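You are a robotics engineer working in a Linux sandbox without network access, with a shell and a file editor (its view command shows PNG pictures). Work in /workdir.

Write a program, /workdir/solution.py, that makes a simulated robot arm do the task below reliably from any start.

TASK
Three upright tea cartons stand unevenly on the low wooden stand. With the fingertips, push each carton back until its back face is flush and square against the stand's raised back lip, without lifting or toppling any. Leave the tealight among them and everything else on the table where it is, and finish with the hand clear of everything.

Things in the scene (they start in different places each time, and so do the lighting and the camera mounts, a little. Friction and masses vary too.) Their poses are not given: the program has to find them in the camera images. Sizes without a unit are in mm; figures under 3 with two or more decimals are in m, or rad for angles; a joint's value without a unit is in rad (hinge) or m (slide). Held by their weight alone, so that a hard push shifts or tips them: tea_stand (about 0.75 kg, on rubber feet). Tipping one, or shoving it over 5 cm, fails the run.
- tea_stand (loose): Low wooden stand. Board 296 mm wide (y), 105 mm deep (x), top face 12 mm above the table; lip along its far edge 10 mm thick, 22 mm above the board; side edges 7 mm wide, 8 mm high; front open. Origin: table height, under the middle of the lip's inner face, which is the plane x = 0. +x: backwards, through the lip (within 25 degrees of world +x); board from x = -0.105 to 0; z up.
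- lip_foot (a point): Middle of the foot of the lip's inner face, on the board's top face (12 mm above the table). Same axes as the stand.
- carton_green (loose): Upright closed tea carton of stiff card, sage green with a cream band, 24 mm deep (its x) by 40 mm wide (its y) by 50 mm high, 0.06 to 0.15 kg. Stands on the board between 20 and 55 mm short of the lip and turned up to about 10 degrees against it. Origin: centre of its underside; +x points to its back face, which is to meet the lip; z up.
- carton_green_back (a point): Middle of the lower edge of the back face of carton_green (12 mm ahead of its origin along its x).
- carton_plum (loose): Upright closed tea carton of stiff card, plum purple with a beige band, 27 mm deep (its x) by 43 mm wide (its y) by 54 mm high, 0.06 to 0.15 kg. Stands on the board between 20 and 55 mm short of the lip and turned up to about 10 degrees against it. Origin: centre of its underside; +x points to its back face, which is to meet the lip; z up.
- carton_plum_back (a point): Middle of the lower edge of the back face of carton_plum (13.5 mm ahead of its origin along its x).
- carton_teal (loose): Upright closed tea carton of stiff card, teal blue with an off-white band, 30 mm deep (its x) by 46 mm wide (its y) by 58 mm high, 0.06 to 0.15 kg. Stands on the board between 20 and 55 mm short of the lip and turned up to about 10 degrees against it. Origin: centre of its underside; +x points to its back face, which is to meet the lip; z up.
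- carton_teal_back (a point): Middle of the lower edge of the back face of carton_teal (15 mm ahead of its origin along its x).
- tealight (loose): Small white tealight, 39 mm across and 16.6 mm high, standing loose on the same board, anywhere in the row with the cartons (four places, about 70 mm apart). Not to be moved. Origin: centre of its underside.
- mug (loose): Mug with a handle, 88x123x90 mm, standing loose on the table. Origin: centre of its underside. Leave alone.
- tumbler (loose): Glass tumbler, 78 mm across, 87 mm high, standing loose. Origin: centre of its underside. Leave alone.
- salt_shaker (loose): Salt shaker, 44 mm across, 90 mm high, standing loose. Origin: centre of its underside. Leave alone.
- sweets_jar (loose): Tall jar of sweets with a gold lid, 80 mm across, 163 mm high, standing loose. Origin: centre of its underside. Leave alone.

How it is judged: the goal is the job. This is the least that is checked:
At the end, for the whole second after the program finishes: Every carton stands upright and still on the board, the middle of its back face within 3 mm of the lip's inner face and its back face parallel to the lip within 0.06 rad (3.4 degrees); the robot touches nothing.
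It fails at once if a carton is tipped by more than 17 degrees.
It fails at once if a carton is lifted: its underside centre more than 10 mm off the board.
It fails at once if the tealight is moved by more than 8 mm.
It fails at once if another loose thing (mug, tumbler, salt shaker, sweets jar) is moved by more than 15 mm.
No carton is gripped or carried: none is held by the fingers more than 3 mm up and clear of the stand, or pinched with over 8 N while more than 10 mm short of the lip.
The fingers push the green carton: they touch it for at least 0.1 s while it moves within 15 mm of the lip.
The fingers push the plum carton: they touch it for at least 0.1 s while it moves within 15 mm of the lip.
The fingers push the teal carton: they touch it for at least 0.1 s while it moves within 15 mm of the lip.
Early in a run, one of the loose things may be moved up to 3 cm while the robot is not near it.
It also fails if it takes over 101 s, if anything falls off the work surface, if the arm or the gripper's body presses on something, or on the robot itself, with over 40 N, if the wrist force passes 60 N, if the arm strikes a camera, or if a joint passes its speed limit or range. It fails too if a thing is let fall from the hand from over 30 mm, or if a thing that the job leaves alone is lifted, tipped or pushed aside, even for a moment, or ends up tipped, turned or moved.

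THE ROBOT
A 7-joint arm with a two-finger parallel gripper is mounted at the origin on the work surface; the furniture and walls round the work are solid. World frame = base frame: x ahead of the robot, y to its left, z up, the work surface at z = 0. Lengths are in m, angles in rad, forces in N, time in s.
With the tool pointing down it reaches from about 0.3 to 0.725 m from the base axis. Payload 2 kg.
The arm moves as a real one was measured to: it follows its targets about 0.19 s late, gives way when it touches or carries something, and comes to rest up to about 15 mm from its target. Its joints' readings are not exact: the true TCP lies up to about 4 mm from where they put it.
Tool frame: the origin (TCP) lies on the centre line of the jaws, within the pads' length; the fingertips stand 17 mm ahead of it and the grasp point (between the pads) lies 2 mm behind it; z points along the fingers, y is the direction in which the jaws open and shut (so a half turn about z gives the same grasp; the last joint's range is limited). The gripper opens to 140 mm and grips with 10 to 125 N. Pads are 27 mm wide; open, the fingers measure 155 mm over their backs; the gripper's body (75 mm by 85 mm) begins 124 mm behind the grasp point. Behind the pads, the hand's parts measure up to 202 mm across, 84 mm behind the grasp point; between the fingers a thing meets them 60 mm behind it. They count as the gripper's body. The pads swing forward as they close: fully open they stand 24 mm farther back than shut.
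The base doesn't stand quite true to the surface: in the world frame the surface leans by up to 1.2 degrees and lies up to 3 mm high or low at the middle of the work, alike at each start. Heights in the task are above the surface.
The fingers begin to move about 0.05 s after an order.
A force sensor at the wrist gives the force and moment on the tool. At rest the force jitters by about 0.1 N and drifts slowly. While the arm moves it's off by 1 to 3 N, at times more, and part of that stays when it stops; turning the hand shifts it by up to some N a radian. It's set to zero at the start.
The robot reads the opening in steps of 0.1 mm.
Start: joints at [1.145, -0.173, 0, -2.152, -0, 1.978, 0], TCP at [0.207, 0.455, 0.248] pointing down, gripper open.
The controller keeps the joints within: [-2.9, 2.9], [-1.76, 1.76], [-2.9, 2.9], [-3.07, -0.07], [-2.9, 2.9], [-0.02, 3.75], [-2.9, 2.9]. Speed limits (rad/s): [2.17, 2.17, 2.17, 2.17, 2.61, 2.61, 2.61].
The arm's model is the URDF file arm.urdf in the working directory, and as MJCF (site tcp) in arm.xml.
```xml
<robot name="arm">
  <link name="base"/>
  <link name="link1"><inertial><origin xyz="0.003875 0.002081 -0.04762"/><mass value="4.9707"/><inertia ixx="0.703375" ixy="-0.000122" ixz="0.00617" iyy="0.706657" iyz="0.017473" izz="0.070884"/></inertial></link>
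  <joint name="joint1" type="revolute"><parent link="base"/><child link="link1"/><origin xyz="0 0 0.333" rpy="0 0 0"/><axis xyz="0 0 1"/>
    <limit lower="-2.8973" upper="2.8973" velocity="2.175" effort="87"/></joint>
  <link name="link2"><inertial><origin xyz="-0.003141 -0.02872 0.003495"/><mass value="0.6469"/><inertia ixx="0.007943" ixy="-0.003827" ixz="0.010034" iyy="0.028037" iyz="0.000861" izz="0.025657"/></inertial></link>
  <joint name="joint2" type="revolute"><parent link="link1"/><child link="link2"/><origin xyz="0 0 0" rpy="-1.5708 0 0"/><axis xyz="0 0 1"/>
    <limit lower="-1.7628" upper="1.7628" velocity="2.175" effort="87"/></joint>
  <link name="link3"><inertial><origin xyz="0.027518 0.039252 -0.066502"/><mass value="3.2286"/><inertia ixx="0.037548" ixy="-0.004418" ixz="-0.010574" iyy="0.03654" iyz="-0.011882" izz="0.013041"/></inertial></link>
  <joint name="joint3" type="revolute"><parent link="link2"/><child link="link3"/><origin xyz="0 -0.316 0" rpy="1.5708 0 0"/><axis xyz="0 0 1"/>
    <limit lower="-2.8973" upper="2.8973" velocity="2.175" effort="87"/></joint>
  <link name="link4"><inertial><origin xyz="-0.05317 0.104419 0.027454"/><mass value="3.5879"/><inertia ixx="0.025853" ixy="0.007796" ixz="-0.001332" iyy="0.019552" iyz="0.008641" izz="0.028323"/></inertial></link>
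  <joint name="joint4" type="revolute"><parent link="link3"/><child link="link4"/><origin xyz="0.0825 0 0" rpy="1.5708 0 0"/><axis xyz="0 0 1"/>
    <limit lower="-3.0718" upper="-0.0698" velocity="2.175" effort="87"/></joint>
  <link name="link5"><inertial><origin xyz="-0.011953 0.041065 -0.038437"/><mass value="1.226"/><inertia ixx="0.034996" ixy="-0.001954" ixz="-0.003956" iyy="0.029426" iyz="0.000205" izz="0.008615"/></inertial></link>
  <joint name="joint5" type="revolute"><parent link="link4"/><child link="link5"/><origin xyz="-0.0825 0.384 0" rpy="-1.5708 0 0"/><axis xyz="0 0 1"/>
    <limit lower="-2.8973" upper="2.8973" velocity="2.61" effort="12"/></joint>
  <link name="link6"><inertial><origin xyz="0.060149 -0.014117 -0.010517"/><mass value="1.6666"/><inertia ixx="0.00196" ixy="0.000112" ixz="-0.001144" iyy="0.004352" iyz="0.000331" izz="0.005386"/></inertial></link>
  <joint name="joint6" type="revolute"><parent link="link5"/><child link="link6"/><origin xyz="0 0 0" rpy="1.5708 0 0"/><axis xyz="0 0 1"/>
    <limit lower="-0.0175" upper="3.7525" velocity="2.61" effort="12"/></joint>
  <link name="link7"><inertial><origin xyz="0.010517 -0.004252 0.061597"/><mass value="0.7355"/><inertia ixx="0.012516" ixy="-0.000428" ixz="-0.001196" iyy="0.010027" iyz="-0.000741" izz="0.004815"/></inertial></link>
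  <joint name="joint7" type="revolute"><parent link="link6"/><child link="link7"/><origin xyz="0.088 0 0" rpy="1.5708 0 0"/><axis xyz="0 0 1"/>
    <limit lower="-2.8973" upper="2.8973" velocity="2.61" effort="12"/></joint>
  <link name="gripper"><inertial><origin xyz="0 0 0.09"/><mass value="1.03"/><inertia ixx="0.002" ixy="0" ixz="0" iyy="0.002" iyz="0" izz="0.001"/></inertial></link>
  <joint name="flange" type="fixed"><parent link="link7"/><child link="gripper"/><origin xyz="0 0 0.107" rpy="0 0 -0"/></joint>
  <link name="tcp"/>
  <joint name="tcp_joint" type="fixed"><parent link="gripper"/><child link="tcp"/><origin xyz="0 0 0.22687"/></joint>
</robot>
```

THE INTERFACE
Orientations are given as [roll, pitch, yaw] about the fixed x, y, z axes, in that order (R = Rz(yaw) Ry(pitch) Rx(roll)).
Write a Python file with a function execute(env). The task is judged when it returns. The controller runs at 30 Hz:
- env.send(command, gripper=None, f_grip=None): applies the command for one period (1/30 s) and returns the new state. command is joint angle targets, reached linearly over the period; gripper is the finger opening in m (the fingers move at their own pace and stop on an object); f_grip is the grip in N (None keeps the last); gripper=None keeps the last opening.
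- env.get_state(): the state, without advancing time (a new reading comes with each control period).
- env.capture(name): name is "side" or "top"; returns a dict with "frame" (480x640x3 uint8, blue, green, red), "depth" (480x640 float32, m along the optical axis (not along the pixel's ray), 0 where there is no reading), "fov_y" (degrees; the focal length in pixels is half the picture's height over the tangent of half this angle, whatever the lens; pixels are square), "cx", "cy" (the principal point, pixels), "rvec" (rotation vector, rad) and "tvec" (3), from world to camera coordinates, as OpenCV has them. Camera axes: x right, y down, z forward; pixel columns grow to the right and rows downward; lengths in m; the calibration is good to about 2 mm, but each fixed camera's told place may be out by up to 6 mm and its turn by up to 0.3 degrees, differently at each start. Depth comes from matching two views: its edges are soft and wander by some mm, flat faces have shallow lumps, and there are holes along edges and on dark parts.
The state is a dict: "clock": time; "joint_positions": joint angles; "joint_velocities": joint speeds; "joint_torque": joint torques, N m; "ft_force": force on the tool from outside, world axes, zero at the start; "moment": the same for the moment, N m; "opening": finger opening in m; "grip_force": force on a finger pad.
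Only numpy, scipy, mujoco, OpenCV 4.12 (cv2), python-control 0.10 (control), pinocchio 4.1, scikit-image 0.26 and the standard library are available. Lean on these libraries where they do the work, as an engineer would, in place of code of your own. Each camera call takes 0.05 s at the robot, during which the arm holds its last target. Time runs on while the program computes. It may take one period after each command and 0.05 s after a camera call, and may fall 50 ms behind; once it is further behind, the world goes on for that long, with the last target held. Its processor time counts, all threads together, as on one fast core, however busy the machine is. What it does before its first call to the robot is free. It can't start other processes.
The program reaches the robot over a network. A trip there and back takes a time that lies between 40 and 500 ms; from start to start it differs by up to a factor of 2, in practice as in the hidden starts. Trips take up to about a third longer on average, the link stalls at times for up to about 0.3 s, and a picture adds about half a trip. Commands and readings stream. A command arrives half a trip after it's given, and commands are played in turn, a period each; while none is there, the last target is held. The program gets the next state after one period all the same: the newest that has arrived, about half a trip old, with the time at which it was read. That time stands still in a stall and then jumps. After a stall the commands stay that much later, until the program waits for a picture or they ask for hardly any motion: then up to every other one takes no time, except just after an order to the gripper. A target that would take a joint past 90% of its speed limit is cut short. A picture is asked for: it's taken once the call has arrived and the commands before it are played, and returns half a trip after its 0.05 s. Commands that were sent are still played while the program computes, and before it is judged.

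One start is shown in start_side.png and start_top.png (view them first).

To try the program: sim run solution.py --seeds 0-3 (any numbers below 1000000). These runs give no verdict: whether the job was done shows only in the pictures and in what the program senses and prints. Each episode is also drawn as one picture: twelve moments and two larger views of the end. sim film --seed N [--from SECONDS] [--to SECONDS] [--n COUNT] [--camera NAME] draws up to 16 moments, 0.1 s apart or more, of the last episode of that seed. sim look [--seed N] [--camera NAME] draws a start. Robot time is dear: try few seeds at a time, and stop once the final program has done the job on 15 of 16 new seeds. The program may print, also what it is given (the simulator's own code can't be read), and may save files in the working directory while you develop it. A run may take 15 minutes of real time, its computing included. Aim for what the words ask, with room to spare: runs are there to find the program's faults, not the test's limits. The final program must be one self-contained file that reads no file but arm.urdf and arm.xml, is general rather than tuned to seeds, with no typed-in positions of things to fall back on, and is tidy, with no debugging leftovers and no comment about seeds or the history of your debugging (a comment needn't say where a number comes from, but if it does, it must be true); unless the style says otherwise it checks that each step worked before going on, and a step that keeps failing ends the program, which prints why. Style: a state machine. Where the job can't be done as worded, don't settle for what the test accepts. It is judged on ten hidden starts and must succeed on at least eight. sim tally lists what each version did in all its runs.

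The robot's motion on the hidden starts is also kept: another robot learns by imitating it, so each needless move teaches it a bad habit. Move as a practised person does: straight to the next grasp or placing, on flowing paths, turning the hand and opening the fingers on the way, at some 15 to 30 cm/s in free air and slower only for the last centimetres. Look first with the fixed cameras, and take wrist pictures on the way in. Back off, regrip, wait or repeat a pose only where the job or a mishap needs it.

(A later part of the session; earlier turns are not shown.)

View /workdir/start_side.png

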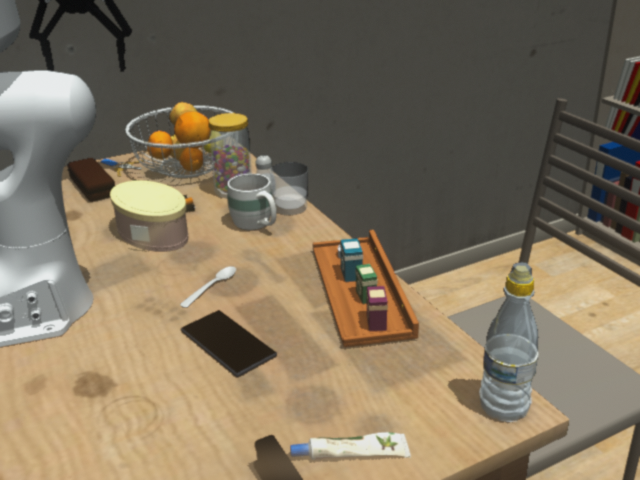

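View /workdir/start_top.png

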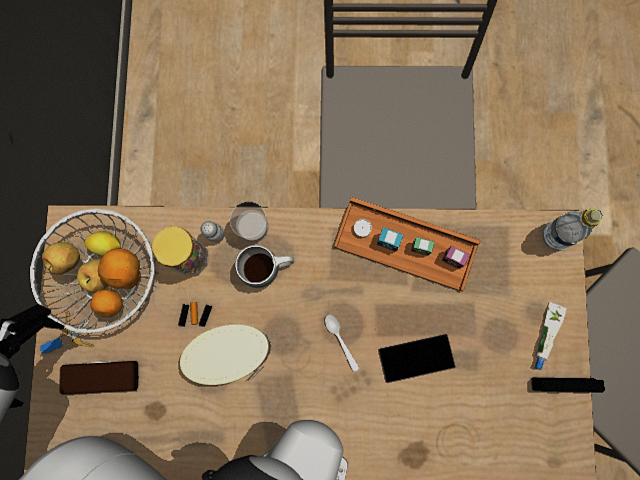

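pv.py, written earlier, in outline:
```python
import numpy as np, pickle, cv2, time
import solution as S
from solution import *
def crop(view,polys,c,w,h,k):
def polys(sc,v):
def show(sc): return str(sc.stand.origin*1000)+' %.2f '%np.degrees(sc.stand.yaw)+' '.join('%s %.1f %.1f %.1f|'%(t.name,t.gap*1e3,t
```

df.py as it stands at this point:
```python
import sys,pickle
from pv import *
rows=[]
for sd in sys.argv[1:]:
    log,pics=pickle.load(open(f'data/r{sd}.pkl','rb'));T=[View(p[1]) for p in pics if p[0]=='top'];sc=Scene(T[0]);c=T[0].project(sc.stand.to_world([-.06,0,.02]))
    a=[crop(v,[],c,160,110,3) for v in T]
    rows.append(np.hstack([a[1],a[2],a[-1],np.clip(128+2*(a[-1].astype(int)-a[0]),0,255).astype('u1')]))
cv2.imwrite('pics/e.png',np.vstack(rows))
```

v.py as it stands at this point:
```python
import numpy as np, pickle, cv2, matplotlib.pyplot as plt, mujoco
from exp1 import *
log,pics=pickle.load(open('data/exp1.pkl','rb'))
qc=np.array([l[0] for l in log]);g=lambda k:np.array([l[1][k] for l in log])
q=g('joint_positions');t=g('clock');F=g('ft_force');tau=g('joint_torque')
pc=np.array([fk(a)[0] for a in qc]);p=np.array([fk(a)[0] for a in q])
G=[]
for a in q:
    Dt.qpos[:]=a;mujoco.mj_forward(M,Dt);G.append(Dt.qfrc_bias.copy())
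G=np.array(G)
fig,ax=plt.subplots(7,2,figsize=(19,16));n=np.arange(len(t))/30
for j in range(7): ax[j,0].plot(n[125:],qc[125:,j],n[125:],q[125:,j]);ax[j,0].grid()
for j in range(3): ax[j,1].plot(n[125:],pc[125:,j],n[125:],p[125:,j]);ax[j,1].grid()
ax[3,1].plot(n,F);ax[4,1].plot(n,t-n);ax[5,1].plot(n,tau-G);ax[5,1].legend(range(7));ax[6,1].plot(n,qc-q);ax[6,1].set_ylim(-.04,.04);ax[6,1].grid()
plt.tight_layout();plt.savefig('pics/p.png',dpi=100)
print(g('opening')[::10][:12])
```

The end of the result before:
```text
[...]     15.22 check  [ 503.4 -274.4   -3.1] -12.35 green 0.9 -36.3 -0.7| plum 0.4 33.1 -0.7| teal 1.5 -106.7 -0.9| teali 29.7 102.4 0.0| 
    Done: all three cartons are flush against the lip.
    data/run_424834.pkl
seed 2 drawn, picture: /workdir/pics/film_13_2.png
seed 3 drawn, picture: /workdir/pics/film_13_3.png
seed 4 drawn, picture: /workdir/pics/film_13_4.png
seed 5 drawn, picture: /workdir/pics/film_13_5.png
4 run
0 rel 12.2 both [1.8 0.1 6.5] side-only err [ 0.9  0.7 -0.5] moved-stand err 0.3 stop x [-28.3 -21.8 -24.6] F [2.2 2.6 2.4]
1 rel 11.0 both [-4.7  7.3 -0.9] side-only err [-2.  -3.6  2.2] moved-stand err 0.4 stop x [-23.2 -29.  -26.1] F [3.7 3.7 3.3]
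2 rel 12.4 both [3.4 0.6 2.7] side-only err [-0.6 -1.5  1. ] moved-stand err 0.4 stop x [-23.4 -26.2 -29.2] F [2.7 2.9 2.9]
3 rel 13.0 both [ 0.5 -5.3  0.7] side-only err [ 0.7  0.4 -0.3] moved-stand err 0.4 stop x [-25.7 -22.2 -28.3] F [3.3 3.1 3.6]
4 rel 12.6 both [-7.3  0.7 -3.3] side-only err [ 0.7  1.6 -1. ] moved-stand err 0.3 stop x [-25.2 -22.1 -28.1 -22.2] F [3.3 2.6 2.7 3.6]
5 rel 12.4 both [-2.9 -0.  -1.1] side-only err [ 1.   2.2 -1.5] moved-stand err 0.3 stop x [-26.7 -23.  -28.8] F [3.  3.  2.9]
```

```bash
cd /workdir; cat > v.py <<'E'
from pv import *
import matplotlib.pyplot as plt
fig,ax=plt.subplots(4,4,figsize=(19,13))
for r,(sd,k) in enumerate(((4,3),(5,-1),(0,-1),(1,-1))):
    log,pics=pickle.load(open(f'data/r{sd}.pkl','rb'));v0=View(pics[0][1]);sc=Scene(v0)
    xs=np.linspace(-.02,.012,129)
    for a,(x0,z,sg) in zip(ax[r,2:],((.01,.034,1),(-.105,.012,-1))):
        P=v0.project(sc.stand.to_world(box(x0+sg*xs,np.linspace(-.13,.13,100),(z,)))).reshape(129,100,2).astype('f4')
        a.plot(xs*1e3,cv2.remap(sc.redness(v0.image),P,None,1).mean(1),'k');c=cv2.remap(v0.image.astype('f4'),P,None,1).mean(1)/255
        for i in range(3):a.plot(xs*1e3,c[:,i],'bgr'[i])
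        a.grid()
    v=View(pics[k][1]);sc.update(v,());c=v.project(sc.stand.to_world([-.045,0,.02]))
    ax[r,0].imshow(crop(v,polys(sc,v),c,160,110,4)[...,::-1]);x,y=int(c[0]-80),int(c[1]-55);ax[r,1].imshow(v.depth[y:y+110,x:x+160],vmin=1.25,vmax=1.42)
plt.tight_layout();plt.savefig('pics/p.png',dpi=100)
E
python v.py
```

View /workdir/pics/p.png

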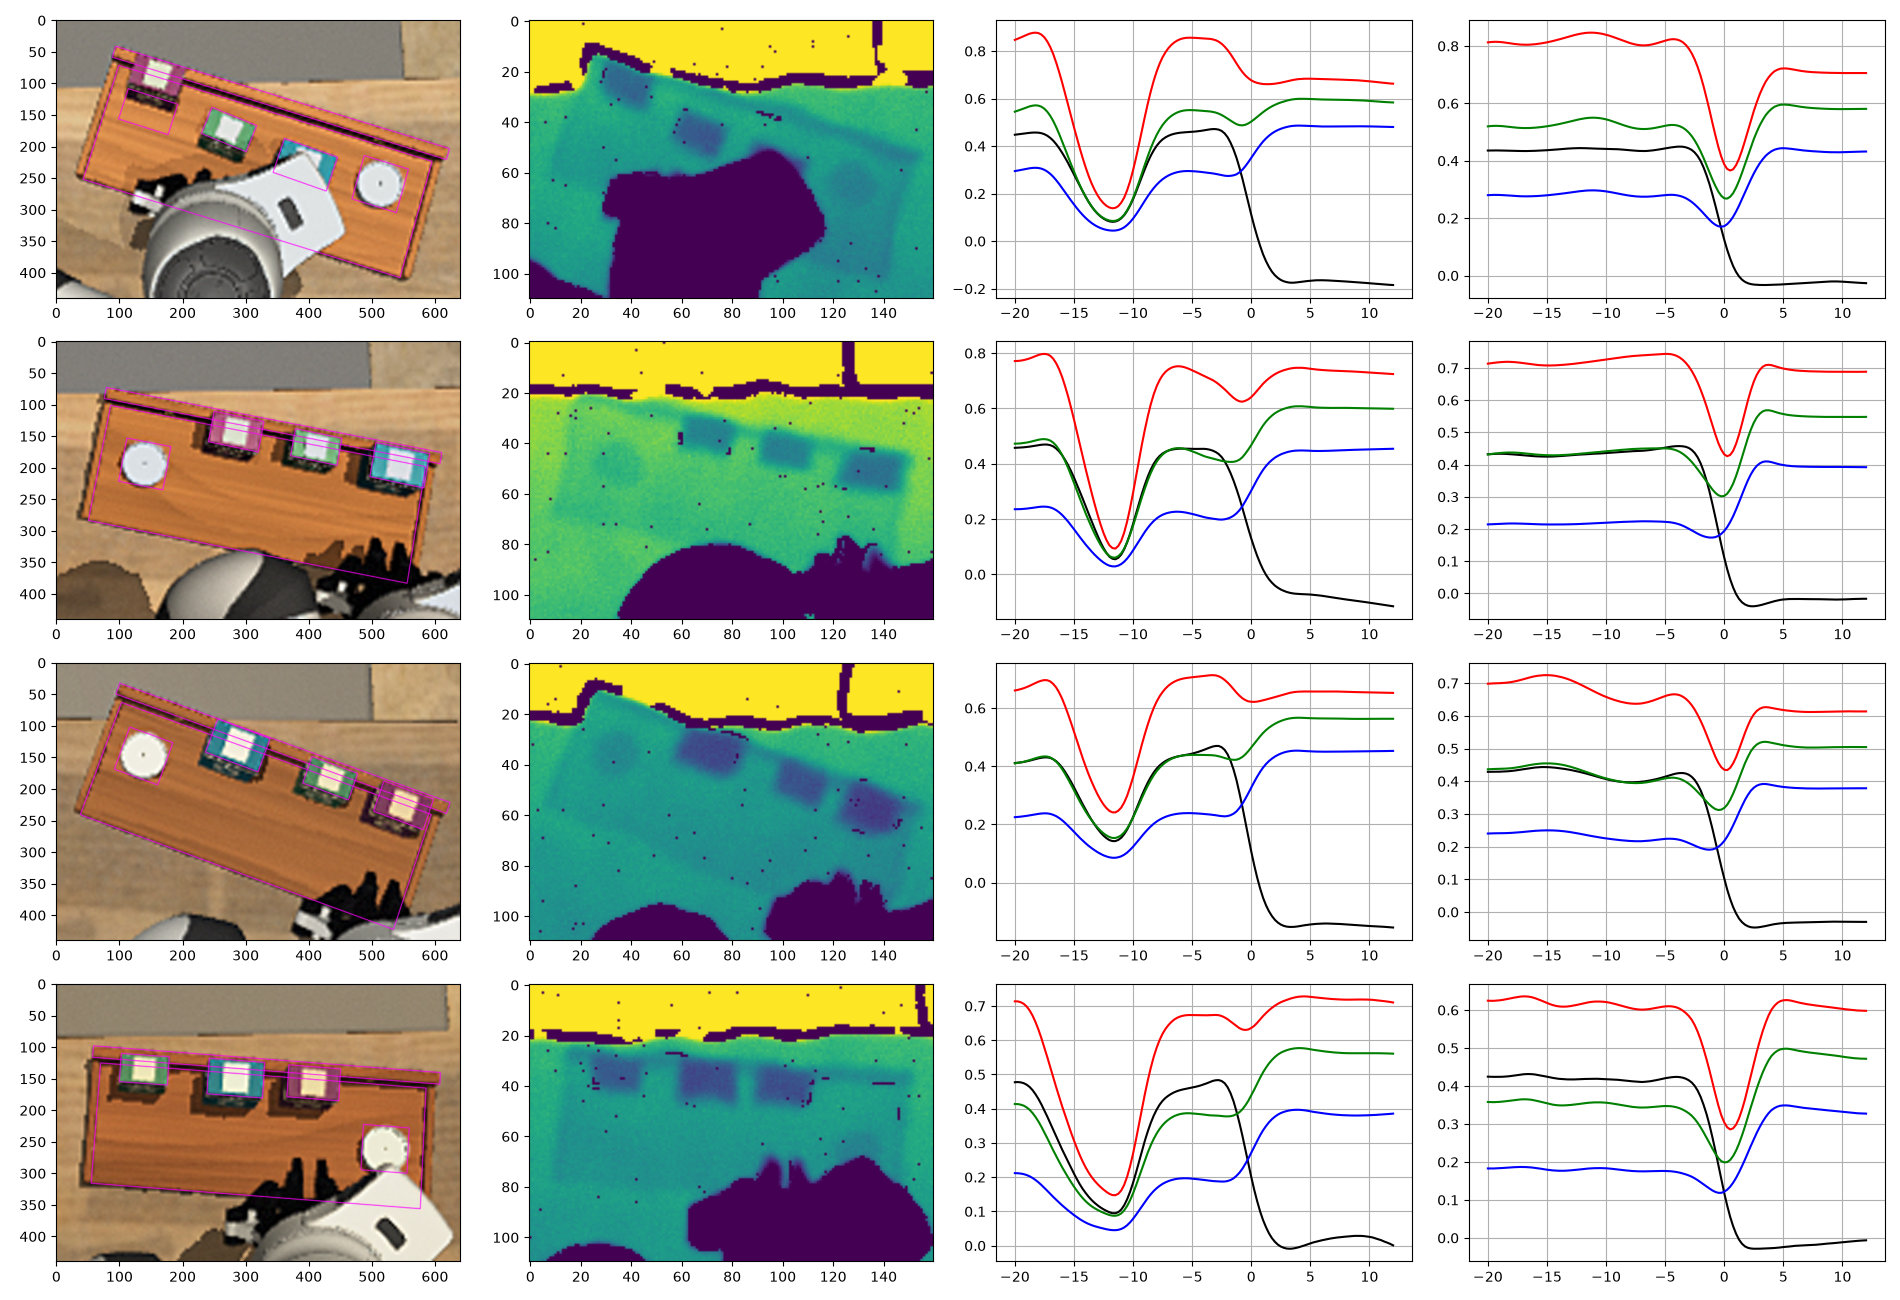

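```bash
cd /workdir; cat > v.py <<'E'
from pv import *
rows=[]
for sd,k in((4,0),(4,8),(5,-1),(0,-1)):
    log,pics=pickle.load(open(f'data/r{sd}.pkl','rb'));sc=Scene(View(pics[0][1]));v=View(pics[k][1]);sc.update(v,());print(pics[k][0],show(sc),sc.stand.axes[:,2]*1e3,sc.wood_colour);r=[]
    for n in CARTON_HUES:
        t=sc.things[n];d,w,h=SIZES[n];f=sc.stand.moved(t.x,t.y,t.yaw)
        P=[hull(v.project(f.to_world(b))) for b in(centred_box(d,w,(.012,h+.012)),centred_box(d,w,(h+.012,)),centred_box(d*LABEL_SHARE[0],w*LABEL_SHARE[1],(h+.012,)))]
        r.append(crop(v,P+polys(sc,v)[:1],P[0].mean(0),44,32,12))
    rows.append(np.hstack(r))
cv2.imwrite('pics/e.png',np.vstack(rows))
E
python v.py
```

View /workdir/pics/e.png

```text
top [ 513.  -252.4   -6.2] -19.27 green 24.4 36.7 -6.1| plum 29.2 105.2 -0.5| teal 32.4 -31.0 -2.3| tealight 16.6 -101.0 0.0| [ 14.8   1.9 999.9] [ 70.5 131.  206. ]
top [ 513.2 -252.5   -6.2] -19.35 green -2.4 38.3 0.0| plum -2.8 106.8 -0.3| teal -2.2 -33.3 0.1| tealight 17.0 -101.0 0.0| [ 14.8   1.9 999.9] [ 70.5 131.  206. ]
top [ 503.2 -274.5   -3.1] -12.43 green 0.7 -36.3 -0.7| plum 0.3 33.2 -0.6| teal 1.1 -106.6 -0.9| tealight 29.6 102.4 0.0| [ 14.1   6.1 999.9] [ 56. 114. 187.]
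top [ 514.9 -279.1    5.4] -20.23 green 0.2 -42.5 -0.5| plum 0.1 -105.6 -0.4| teal -0.4 38.9 -0.7| tealight 21.8 107.7 0.0| [ 11.5   3.2 999.9] [ 59. 108. 173.]
```

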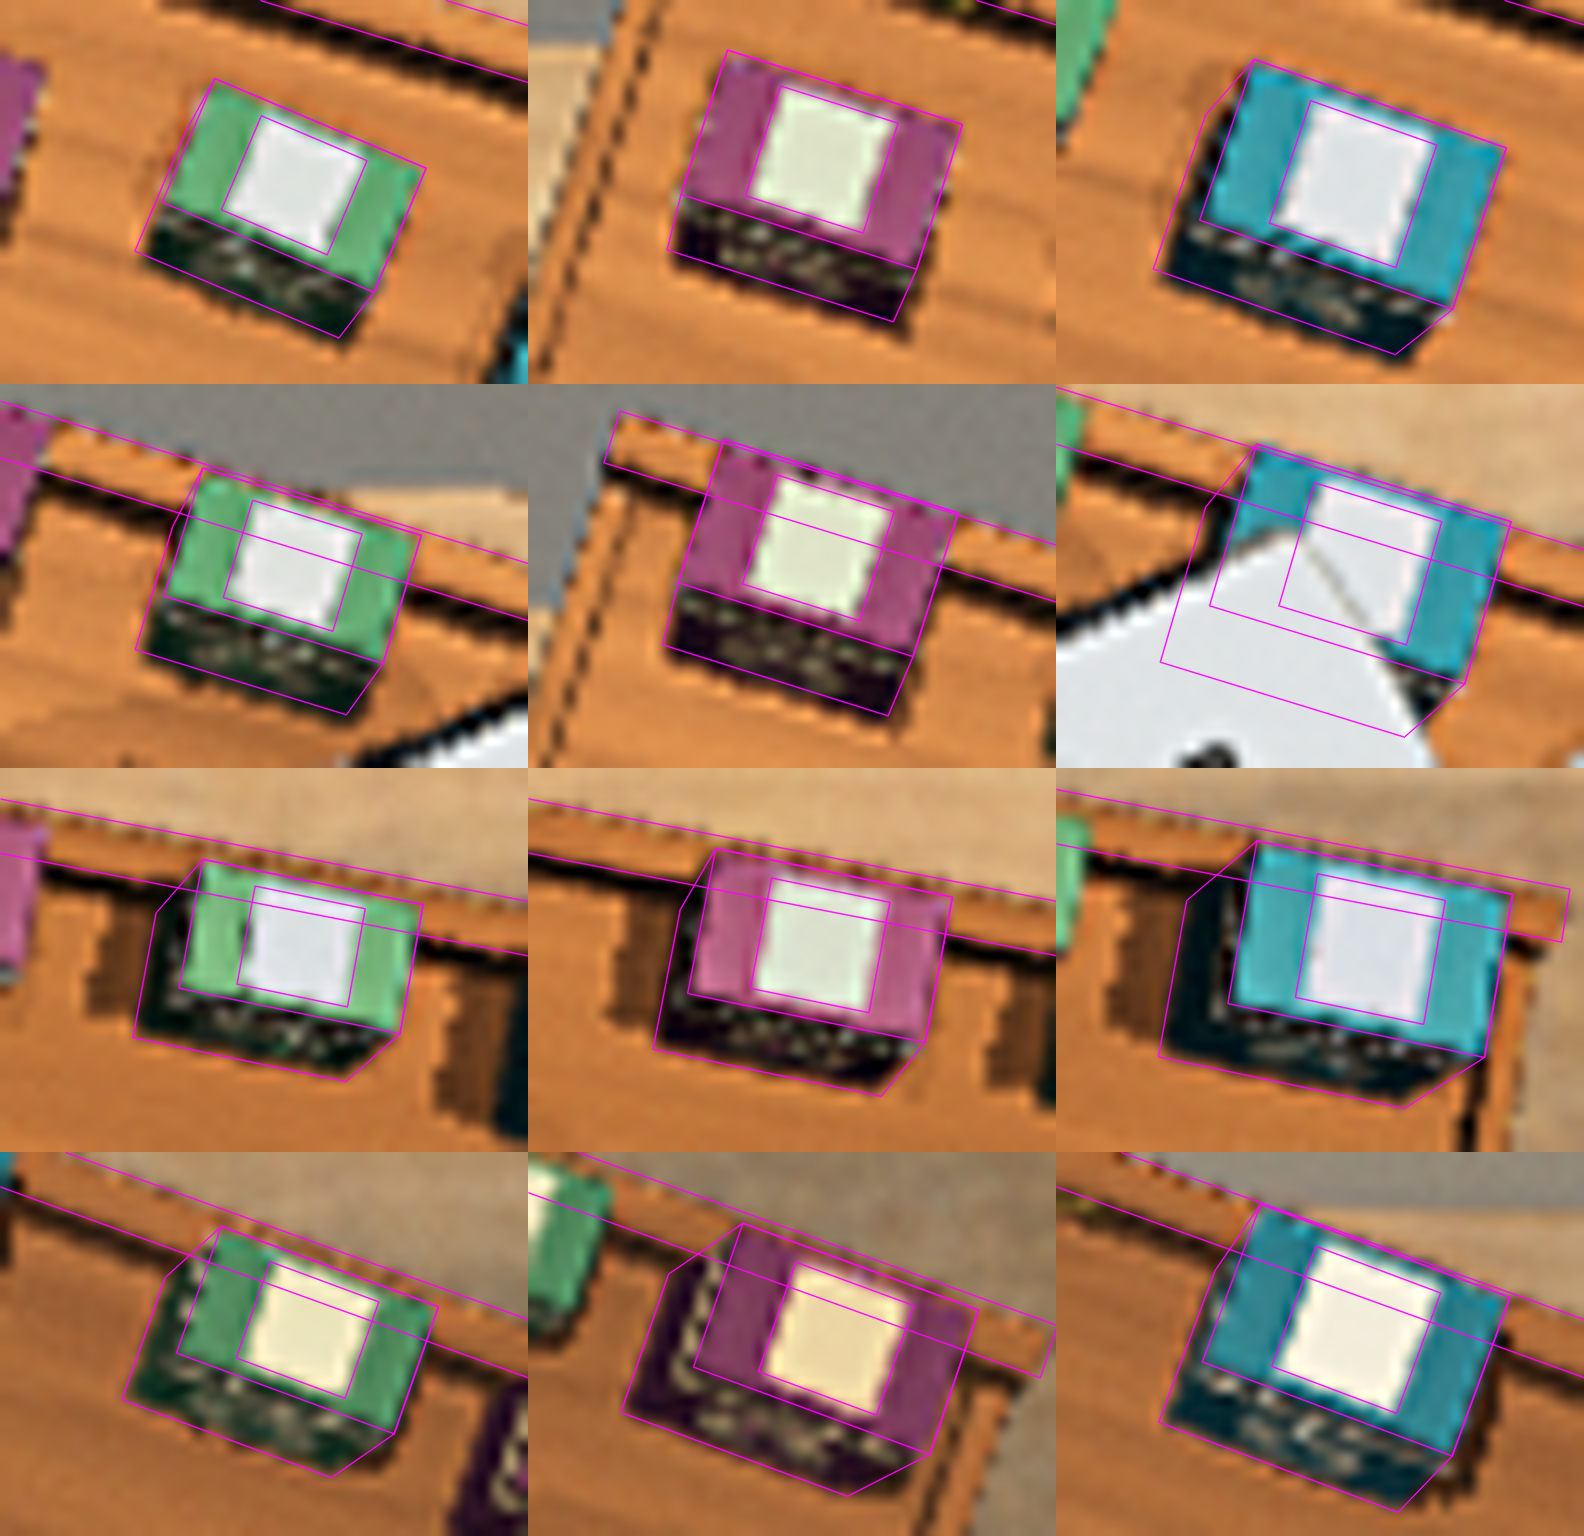

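```bash
cd /workdir; cat > v.py <<'E'
from pv import *
log,pics=pickle.load(open('data/r4.pkl','rb'));print([p[0] for p in pics]);sc=Scene(View(pics[0][1]));r=[];r2=[]
for i,p in enumerate(pics):
    v=View(p[1])
    if p[0]=='top':
        sc.update(v,());print(i,show(sc));
        print('   heights',[round(1e3*np.median(sc.stand.to_local(v.points(v.pixels_of(sc.stand.moved(t.x,t.y,t.yaw).to_world(centred_box(.01,.02,(.012+SIZES[t.name][2],))))))[:,2])-12,1) for t in sc.things.values()])
        if i in(0,7): r2.append(crop(v,[],v.project(sc.stand.to_world([-.02,.035,.03])),130,80,7))
    elif i in(2,len(pics)-2):
        m,s=sc.find_stand_outline(v,False);sh=(s-v.project(sc.stand.to_world(m))).mean(0)
        P=polys(sc,v)+[hull(v.project(sc.stand.moved(t.x,t.y,t.yaw).to_world(centred_box(t.depth,t.width,(.012,.012+SIZES[t.name][2]))))) for t in sc.things.values() if t.name!='tealight']
        r.append(crop(v,[a+sh for a in P],v.project(sc.stand.to_world([-.03,.02,.03])),130,130,7))
cv2.imwrite('pics/e.png',np.vstack([np.hstack(r),np.hstack(r2)]))
E
python v.py
```

View /workdir/pics/e.png

```text
['top', 'top', 'side', 'top', 'top', 'side', 'top', 'top', 'top', 'top', 'top', 'side', 'top', 'top', 'side', 'top']
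0 [ 513.  -252.4   -6.2] -19.27 green 24.4 36.7 -6.1| plum 29.2 105.2 -0.5| teal 32.4 -31.0 -2.3| tealight 16.6 -101.0 0.0|
   heights [np.float64(46.4), np.float64(48.4), np.float64(60.4), np.float64(15.1)]
1 [ 512.9 -252.1   -6.2] -19.13 green 24.4 36.7 -6.1| plum 28.7 105.1 -0.4| teal 32.2 -31.1 -2.5| tealight 16.9 -101.1 0.0|
   heights [np.float64(45.7), np.float64(49.5), np.float64(61.1), np.float64(14.5)]
3 [ 513.  -252.4   -6.2] -19.27 green 24.3 36.7 -5.2| plum 28.7 105.1 -0.4| teal 32.2 -31.1 -2.5| tealight 16.3 -100.9 0.0|
   heights [np.float64(47.7), np.float64(-0.3), np.float64(289.5), np.float64(15.7)]
4 [ 513.2 -252.3   -6.2] -19.42 green 24.5 36.4 -5.9| plum -2.8 106.7 0.0| teal 32.3 -31.3 -2.2| tealight 16.2 -101.2 0.0|
   heights [np.float64(48.9), np.float64(45.6), np.float64(58.0), np.float64(14.6)]
6 [ 513.  -252.4   -6.2] -19.27 green 24.1 36.7 -4.7| plum -3.1 106.9 0.1| teal 32.3 -31.3 -2.2| tealight 16.3 -100.9 0.0|
   heights [np.float64(46.0), np.float64(46.0), np.float64(354.3), np.float64(13.3)]
7 [ 513.2 -252.6   -6.2] -19.50 green -2.4 38.3 -0.0| plum -2.5 106.9 0.4| teal 32.3 -31.1 -2.0| tealight 15.8 -100.9 0.0|
   heights [np.float64(46.7), np.float64(45.2), np.float64(61.5), np.float64(15.6)]
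8 [ 513.2 -252.5   -6.2] -19.35 green -2.4 38.3 0.0| plum -2.8 106.8 -0.3| teal -2.2 -33.3 0.1| tealight 17.0 -101.0 0.0|
   heights [np.float64(45.5), np.float64(46.0), np.float64(69.4), np.float64(11.8)]
9 [ 513.2 -252.4   -6.2] -19.28 green -2.4 38.3 0.0| plum -2.9 106.8 0.2| teal -2.7 -33.2 -0.4| tealight 16.8 -101.0 0.0|
   heights [np.float64(795.0), np.float64(45.5), np.float64(57.0), np.float64(12.4)]
10 [ 513.2 -252.6   -6.2] -19.50 green -2.4 38.3 -0.1| plum -2.5 106.9 0.2| teal -3.1 -33.1 -0.2| tealight 16.8 -101.0 0.0|
   heights [np.float64(46.1), np.float64(44.1), np.float64(56.6), np.float64(360.0)]
12 [ 513.2 -252.4   -6.2] -19.28 green -2.4 38.3 -0.1| plum -2.5 106.9 0.2| teal -2.6 -33.1 -0.5| tealight 16.5 -101.0 0.0|
   heights [np.float64(359.0), np.float64(43.1), np.float64(57.6), np.float64(15.3)]
13 [ 513.2 -252.6   -6.2] -19.50 green -2.3 38.3 -0.3| plum -2.5 106.9 0.3| teal -2.9 -33.1 -0.3| tealight 16.5 -101.0 0.0|
   heights [np.float64(48.0), np.float64(43.3), np.float64(55.5), np.float64(360.0)]
15 [ 513.2 -252.4   -6.2] -19.28 green -2.3 38.3 -0.3| plum -2.5 106.9 0.3| teal -2.6 -33.1 -0.6| tealight 16.5 -101.0 0.0|
   heights [np.float64(360.3), np.float64(45.8), np.float64(56.7), np.float64(13.9)]
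```

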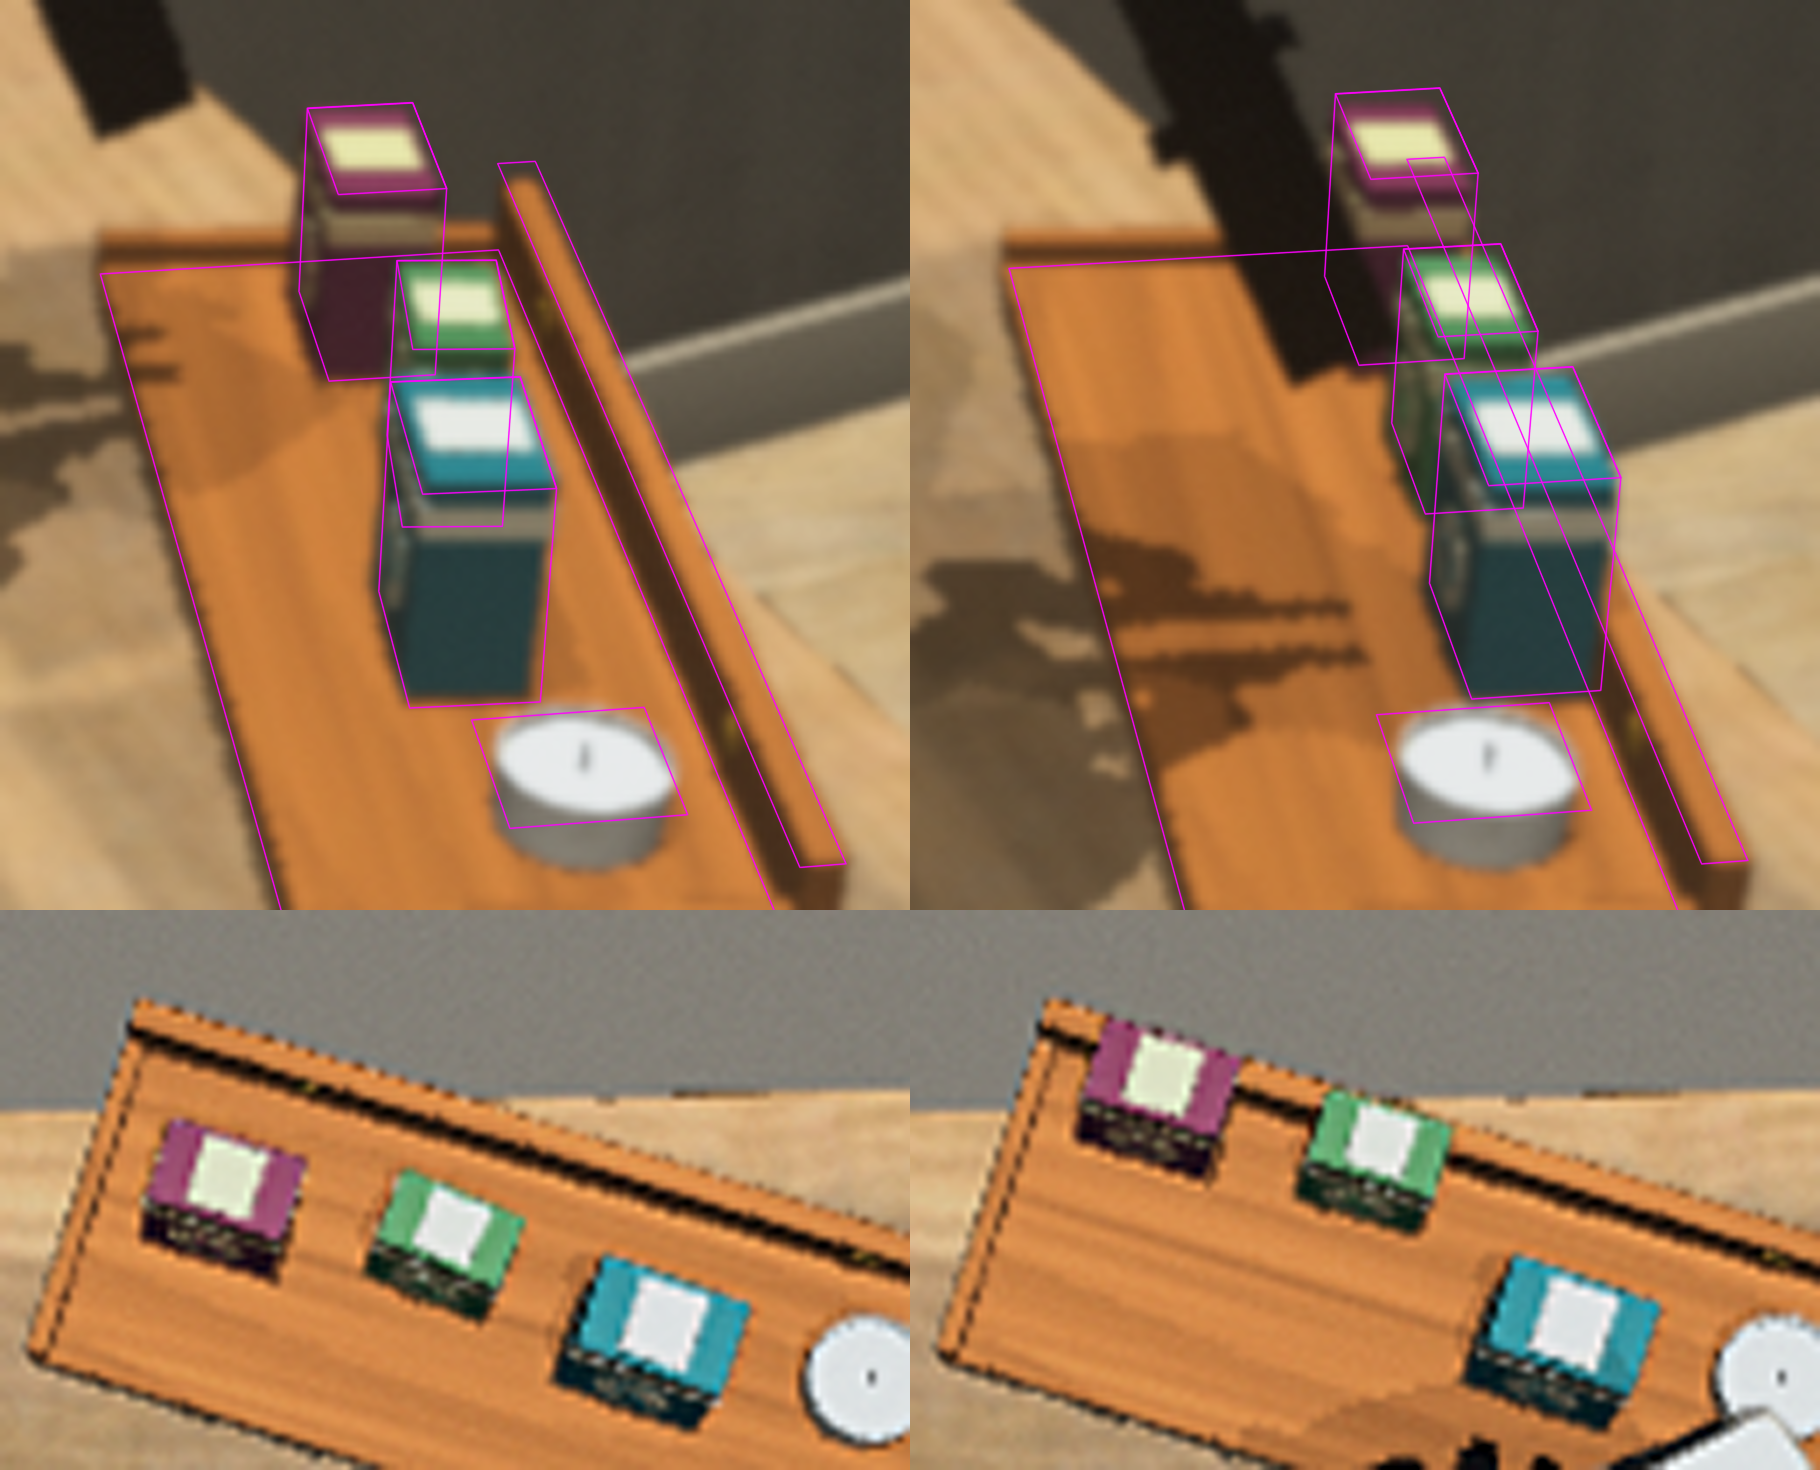

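```bash
cd /workdir; sim film --seed 4 --from 19.5 --to 19.6 --n 1 --camera top; sim film --seed 2 --from 15.5 --to 15.6 --n 1 --camera top; ls -t pics | head -2 > l.txt; cat > v.py <<'E'
from pv import *
F=[cv2.imread('pics/'+l.strip()) for l in open('l.txt')][::-1];print([f.shape for f in F]);rows=[]
for f,(sd,k) in zip(F,((4,8),(2,-1))):
    log,pics=pickle.load(open(f'data/r{sd}.pkl','rb'));sc=Scene(View(pics[0][1]));v=View(pics[k][1]);c=v.project(sc.stand.to_world([-.03,0,.03]))
    a=crop(v,[],c,156,96,6);v.image=cv2.resize(f,(640,480),interpolation=cv2.INTER_AREA);rows.append(np.hstack([a,crop(v,[],c-5,156,96,6)]));print(sc.stand.to_local(v.camera.origin)*1e3)
cv2.imwrite('pics/e.png',np.vstack(rows))
E
python v.py
```

View /workdir/pics/e.png

```text
picture: /workdir/pics/part_0_4.png
picture: /workdir/pics/part_1_2.png
[(450, 1200, 3), (450, 1200, 3)]
[-304.3  113.5 1336.9]
[-317.5  130.2 1362.4]
```

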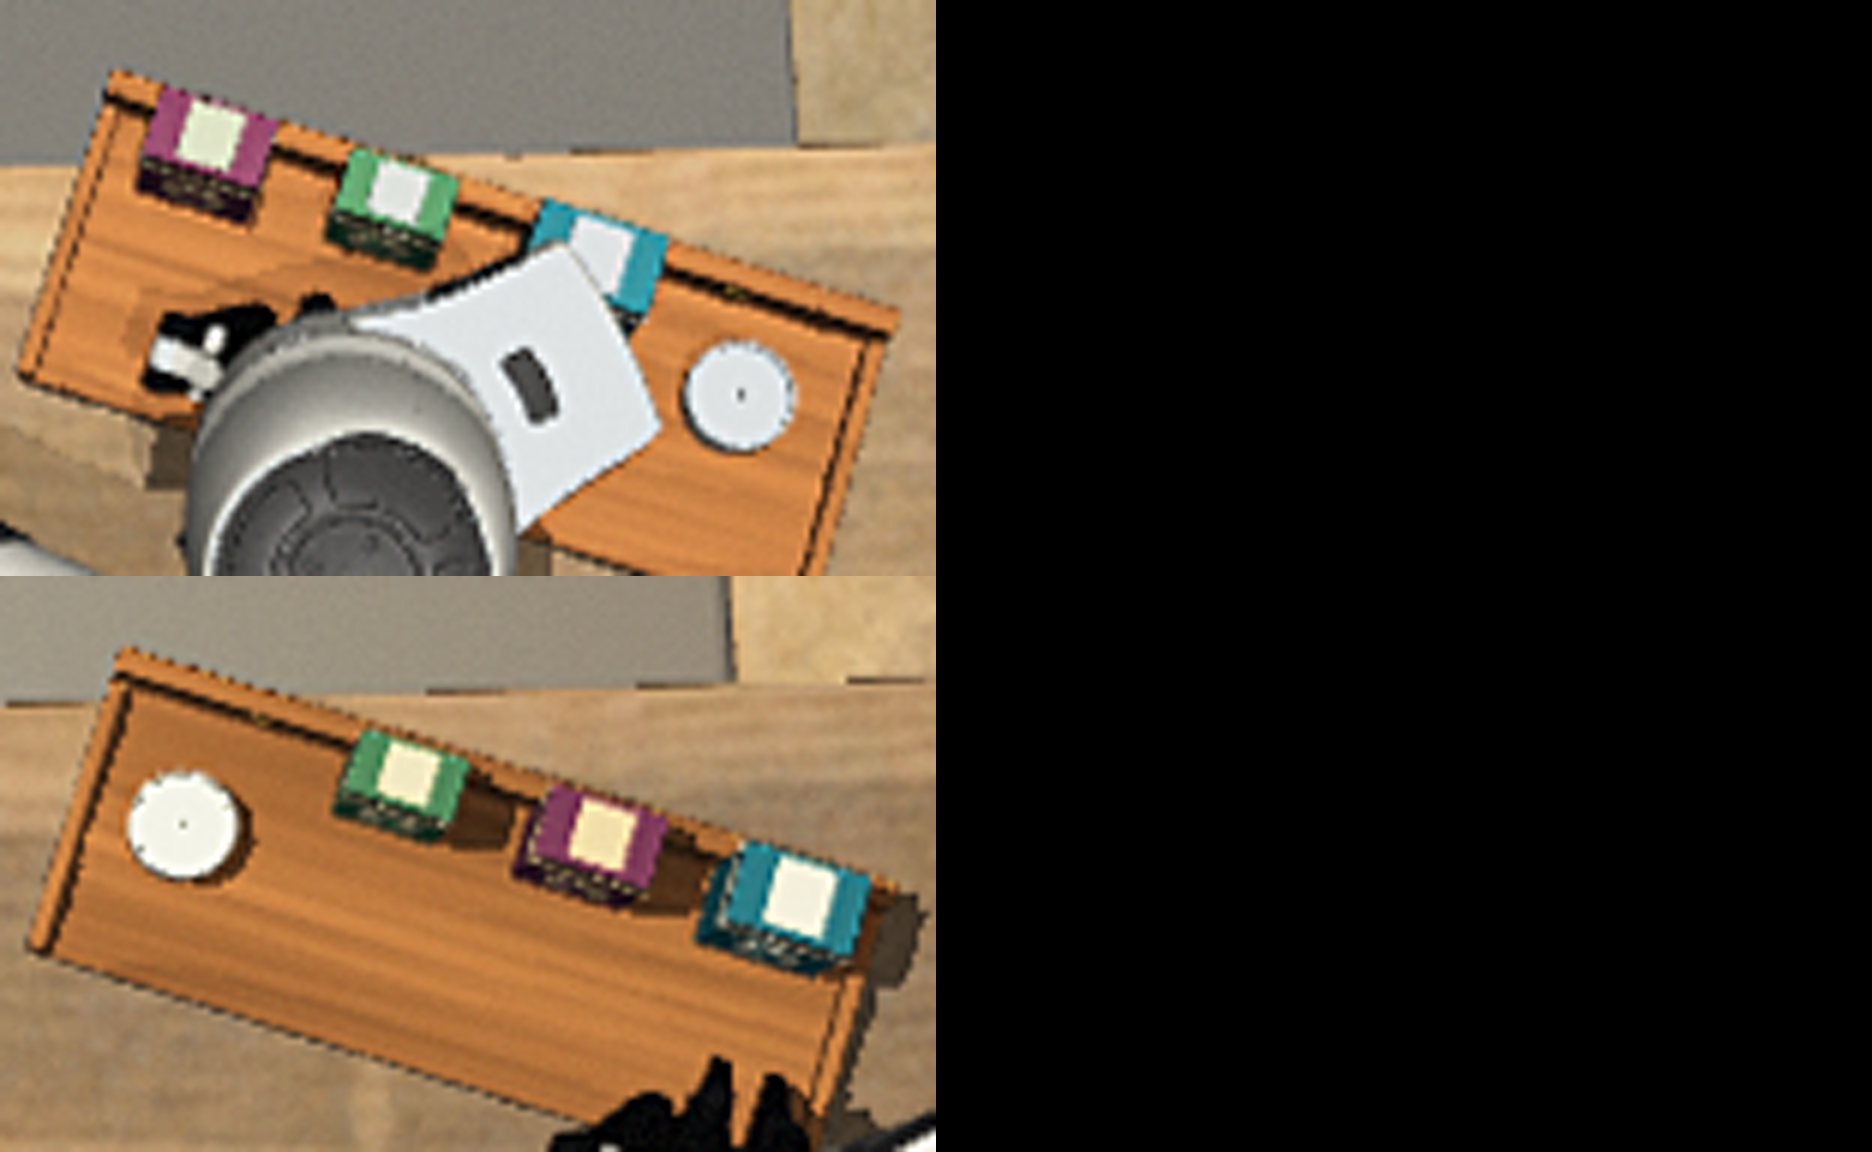

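```bash
cd /workdir; sed -i 's/cv2.resize(f,(640,480),interpolation=cv2.INTER_AREA)/cv2.resize(f[:,:600],(640,480),interpolation=cv2.INTER_CUBIC)/' v.py; python v.py
```

View /workdir/pics/e.png

```text
[(450, 1200, 3), (450, 1200, 3)]
[-304.3  113.5 1336.9]
[-317.5  130.2 1362.4]
```

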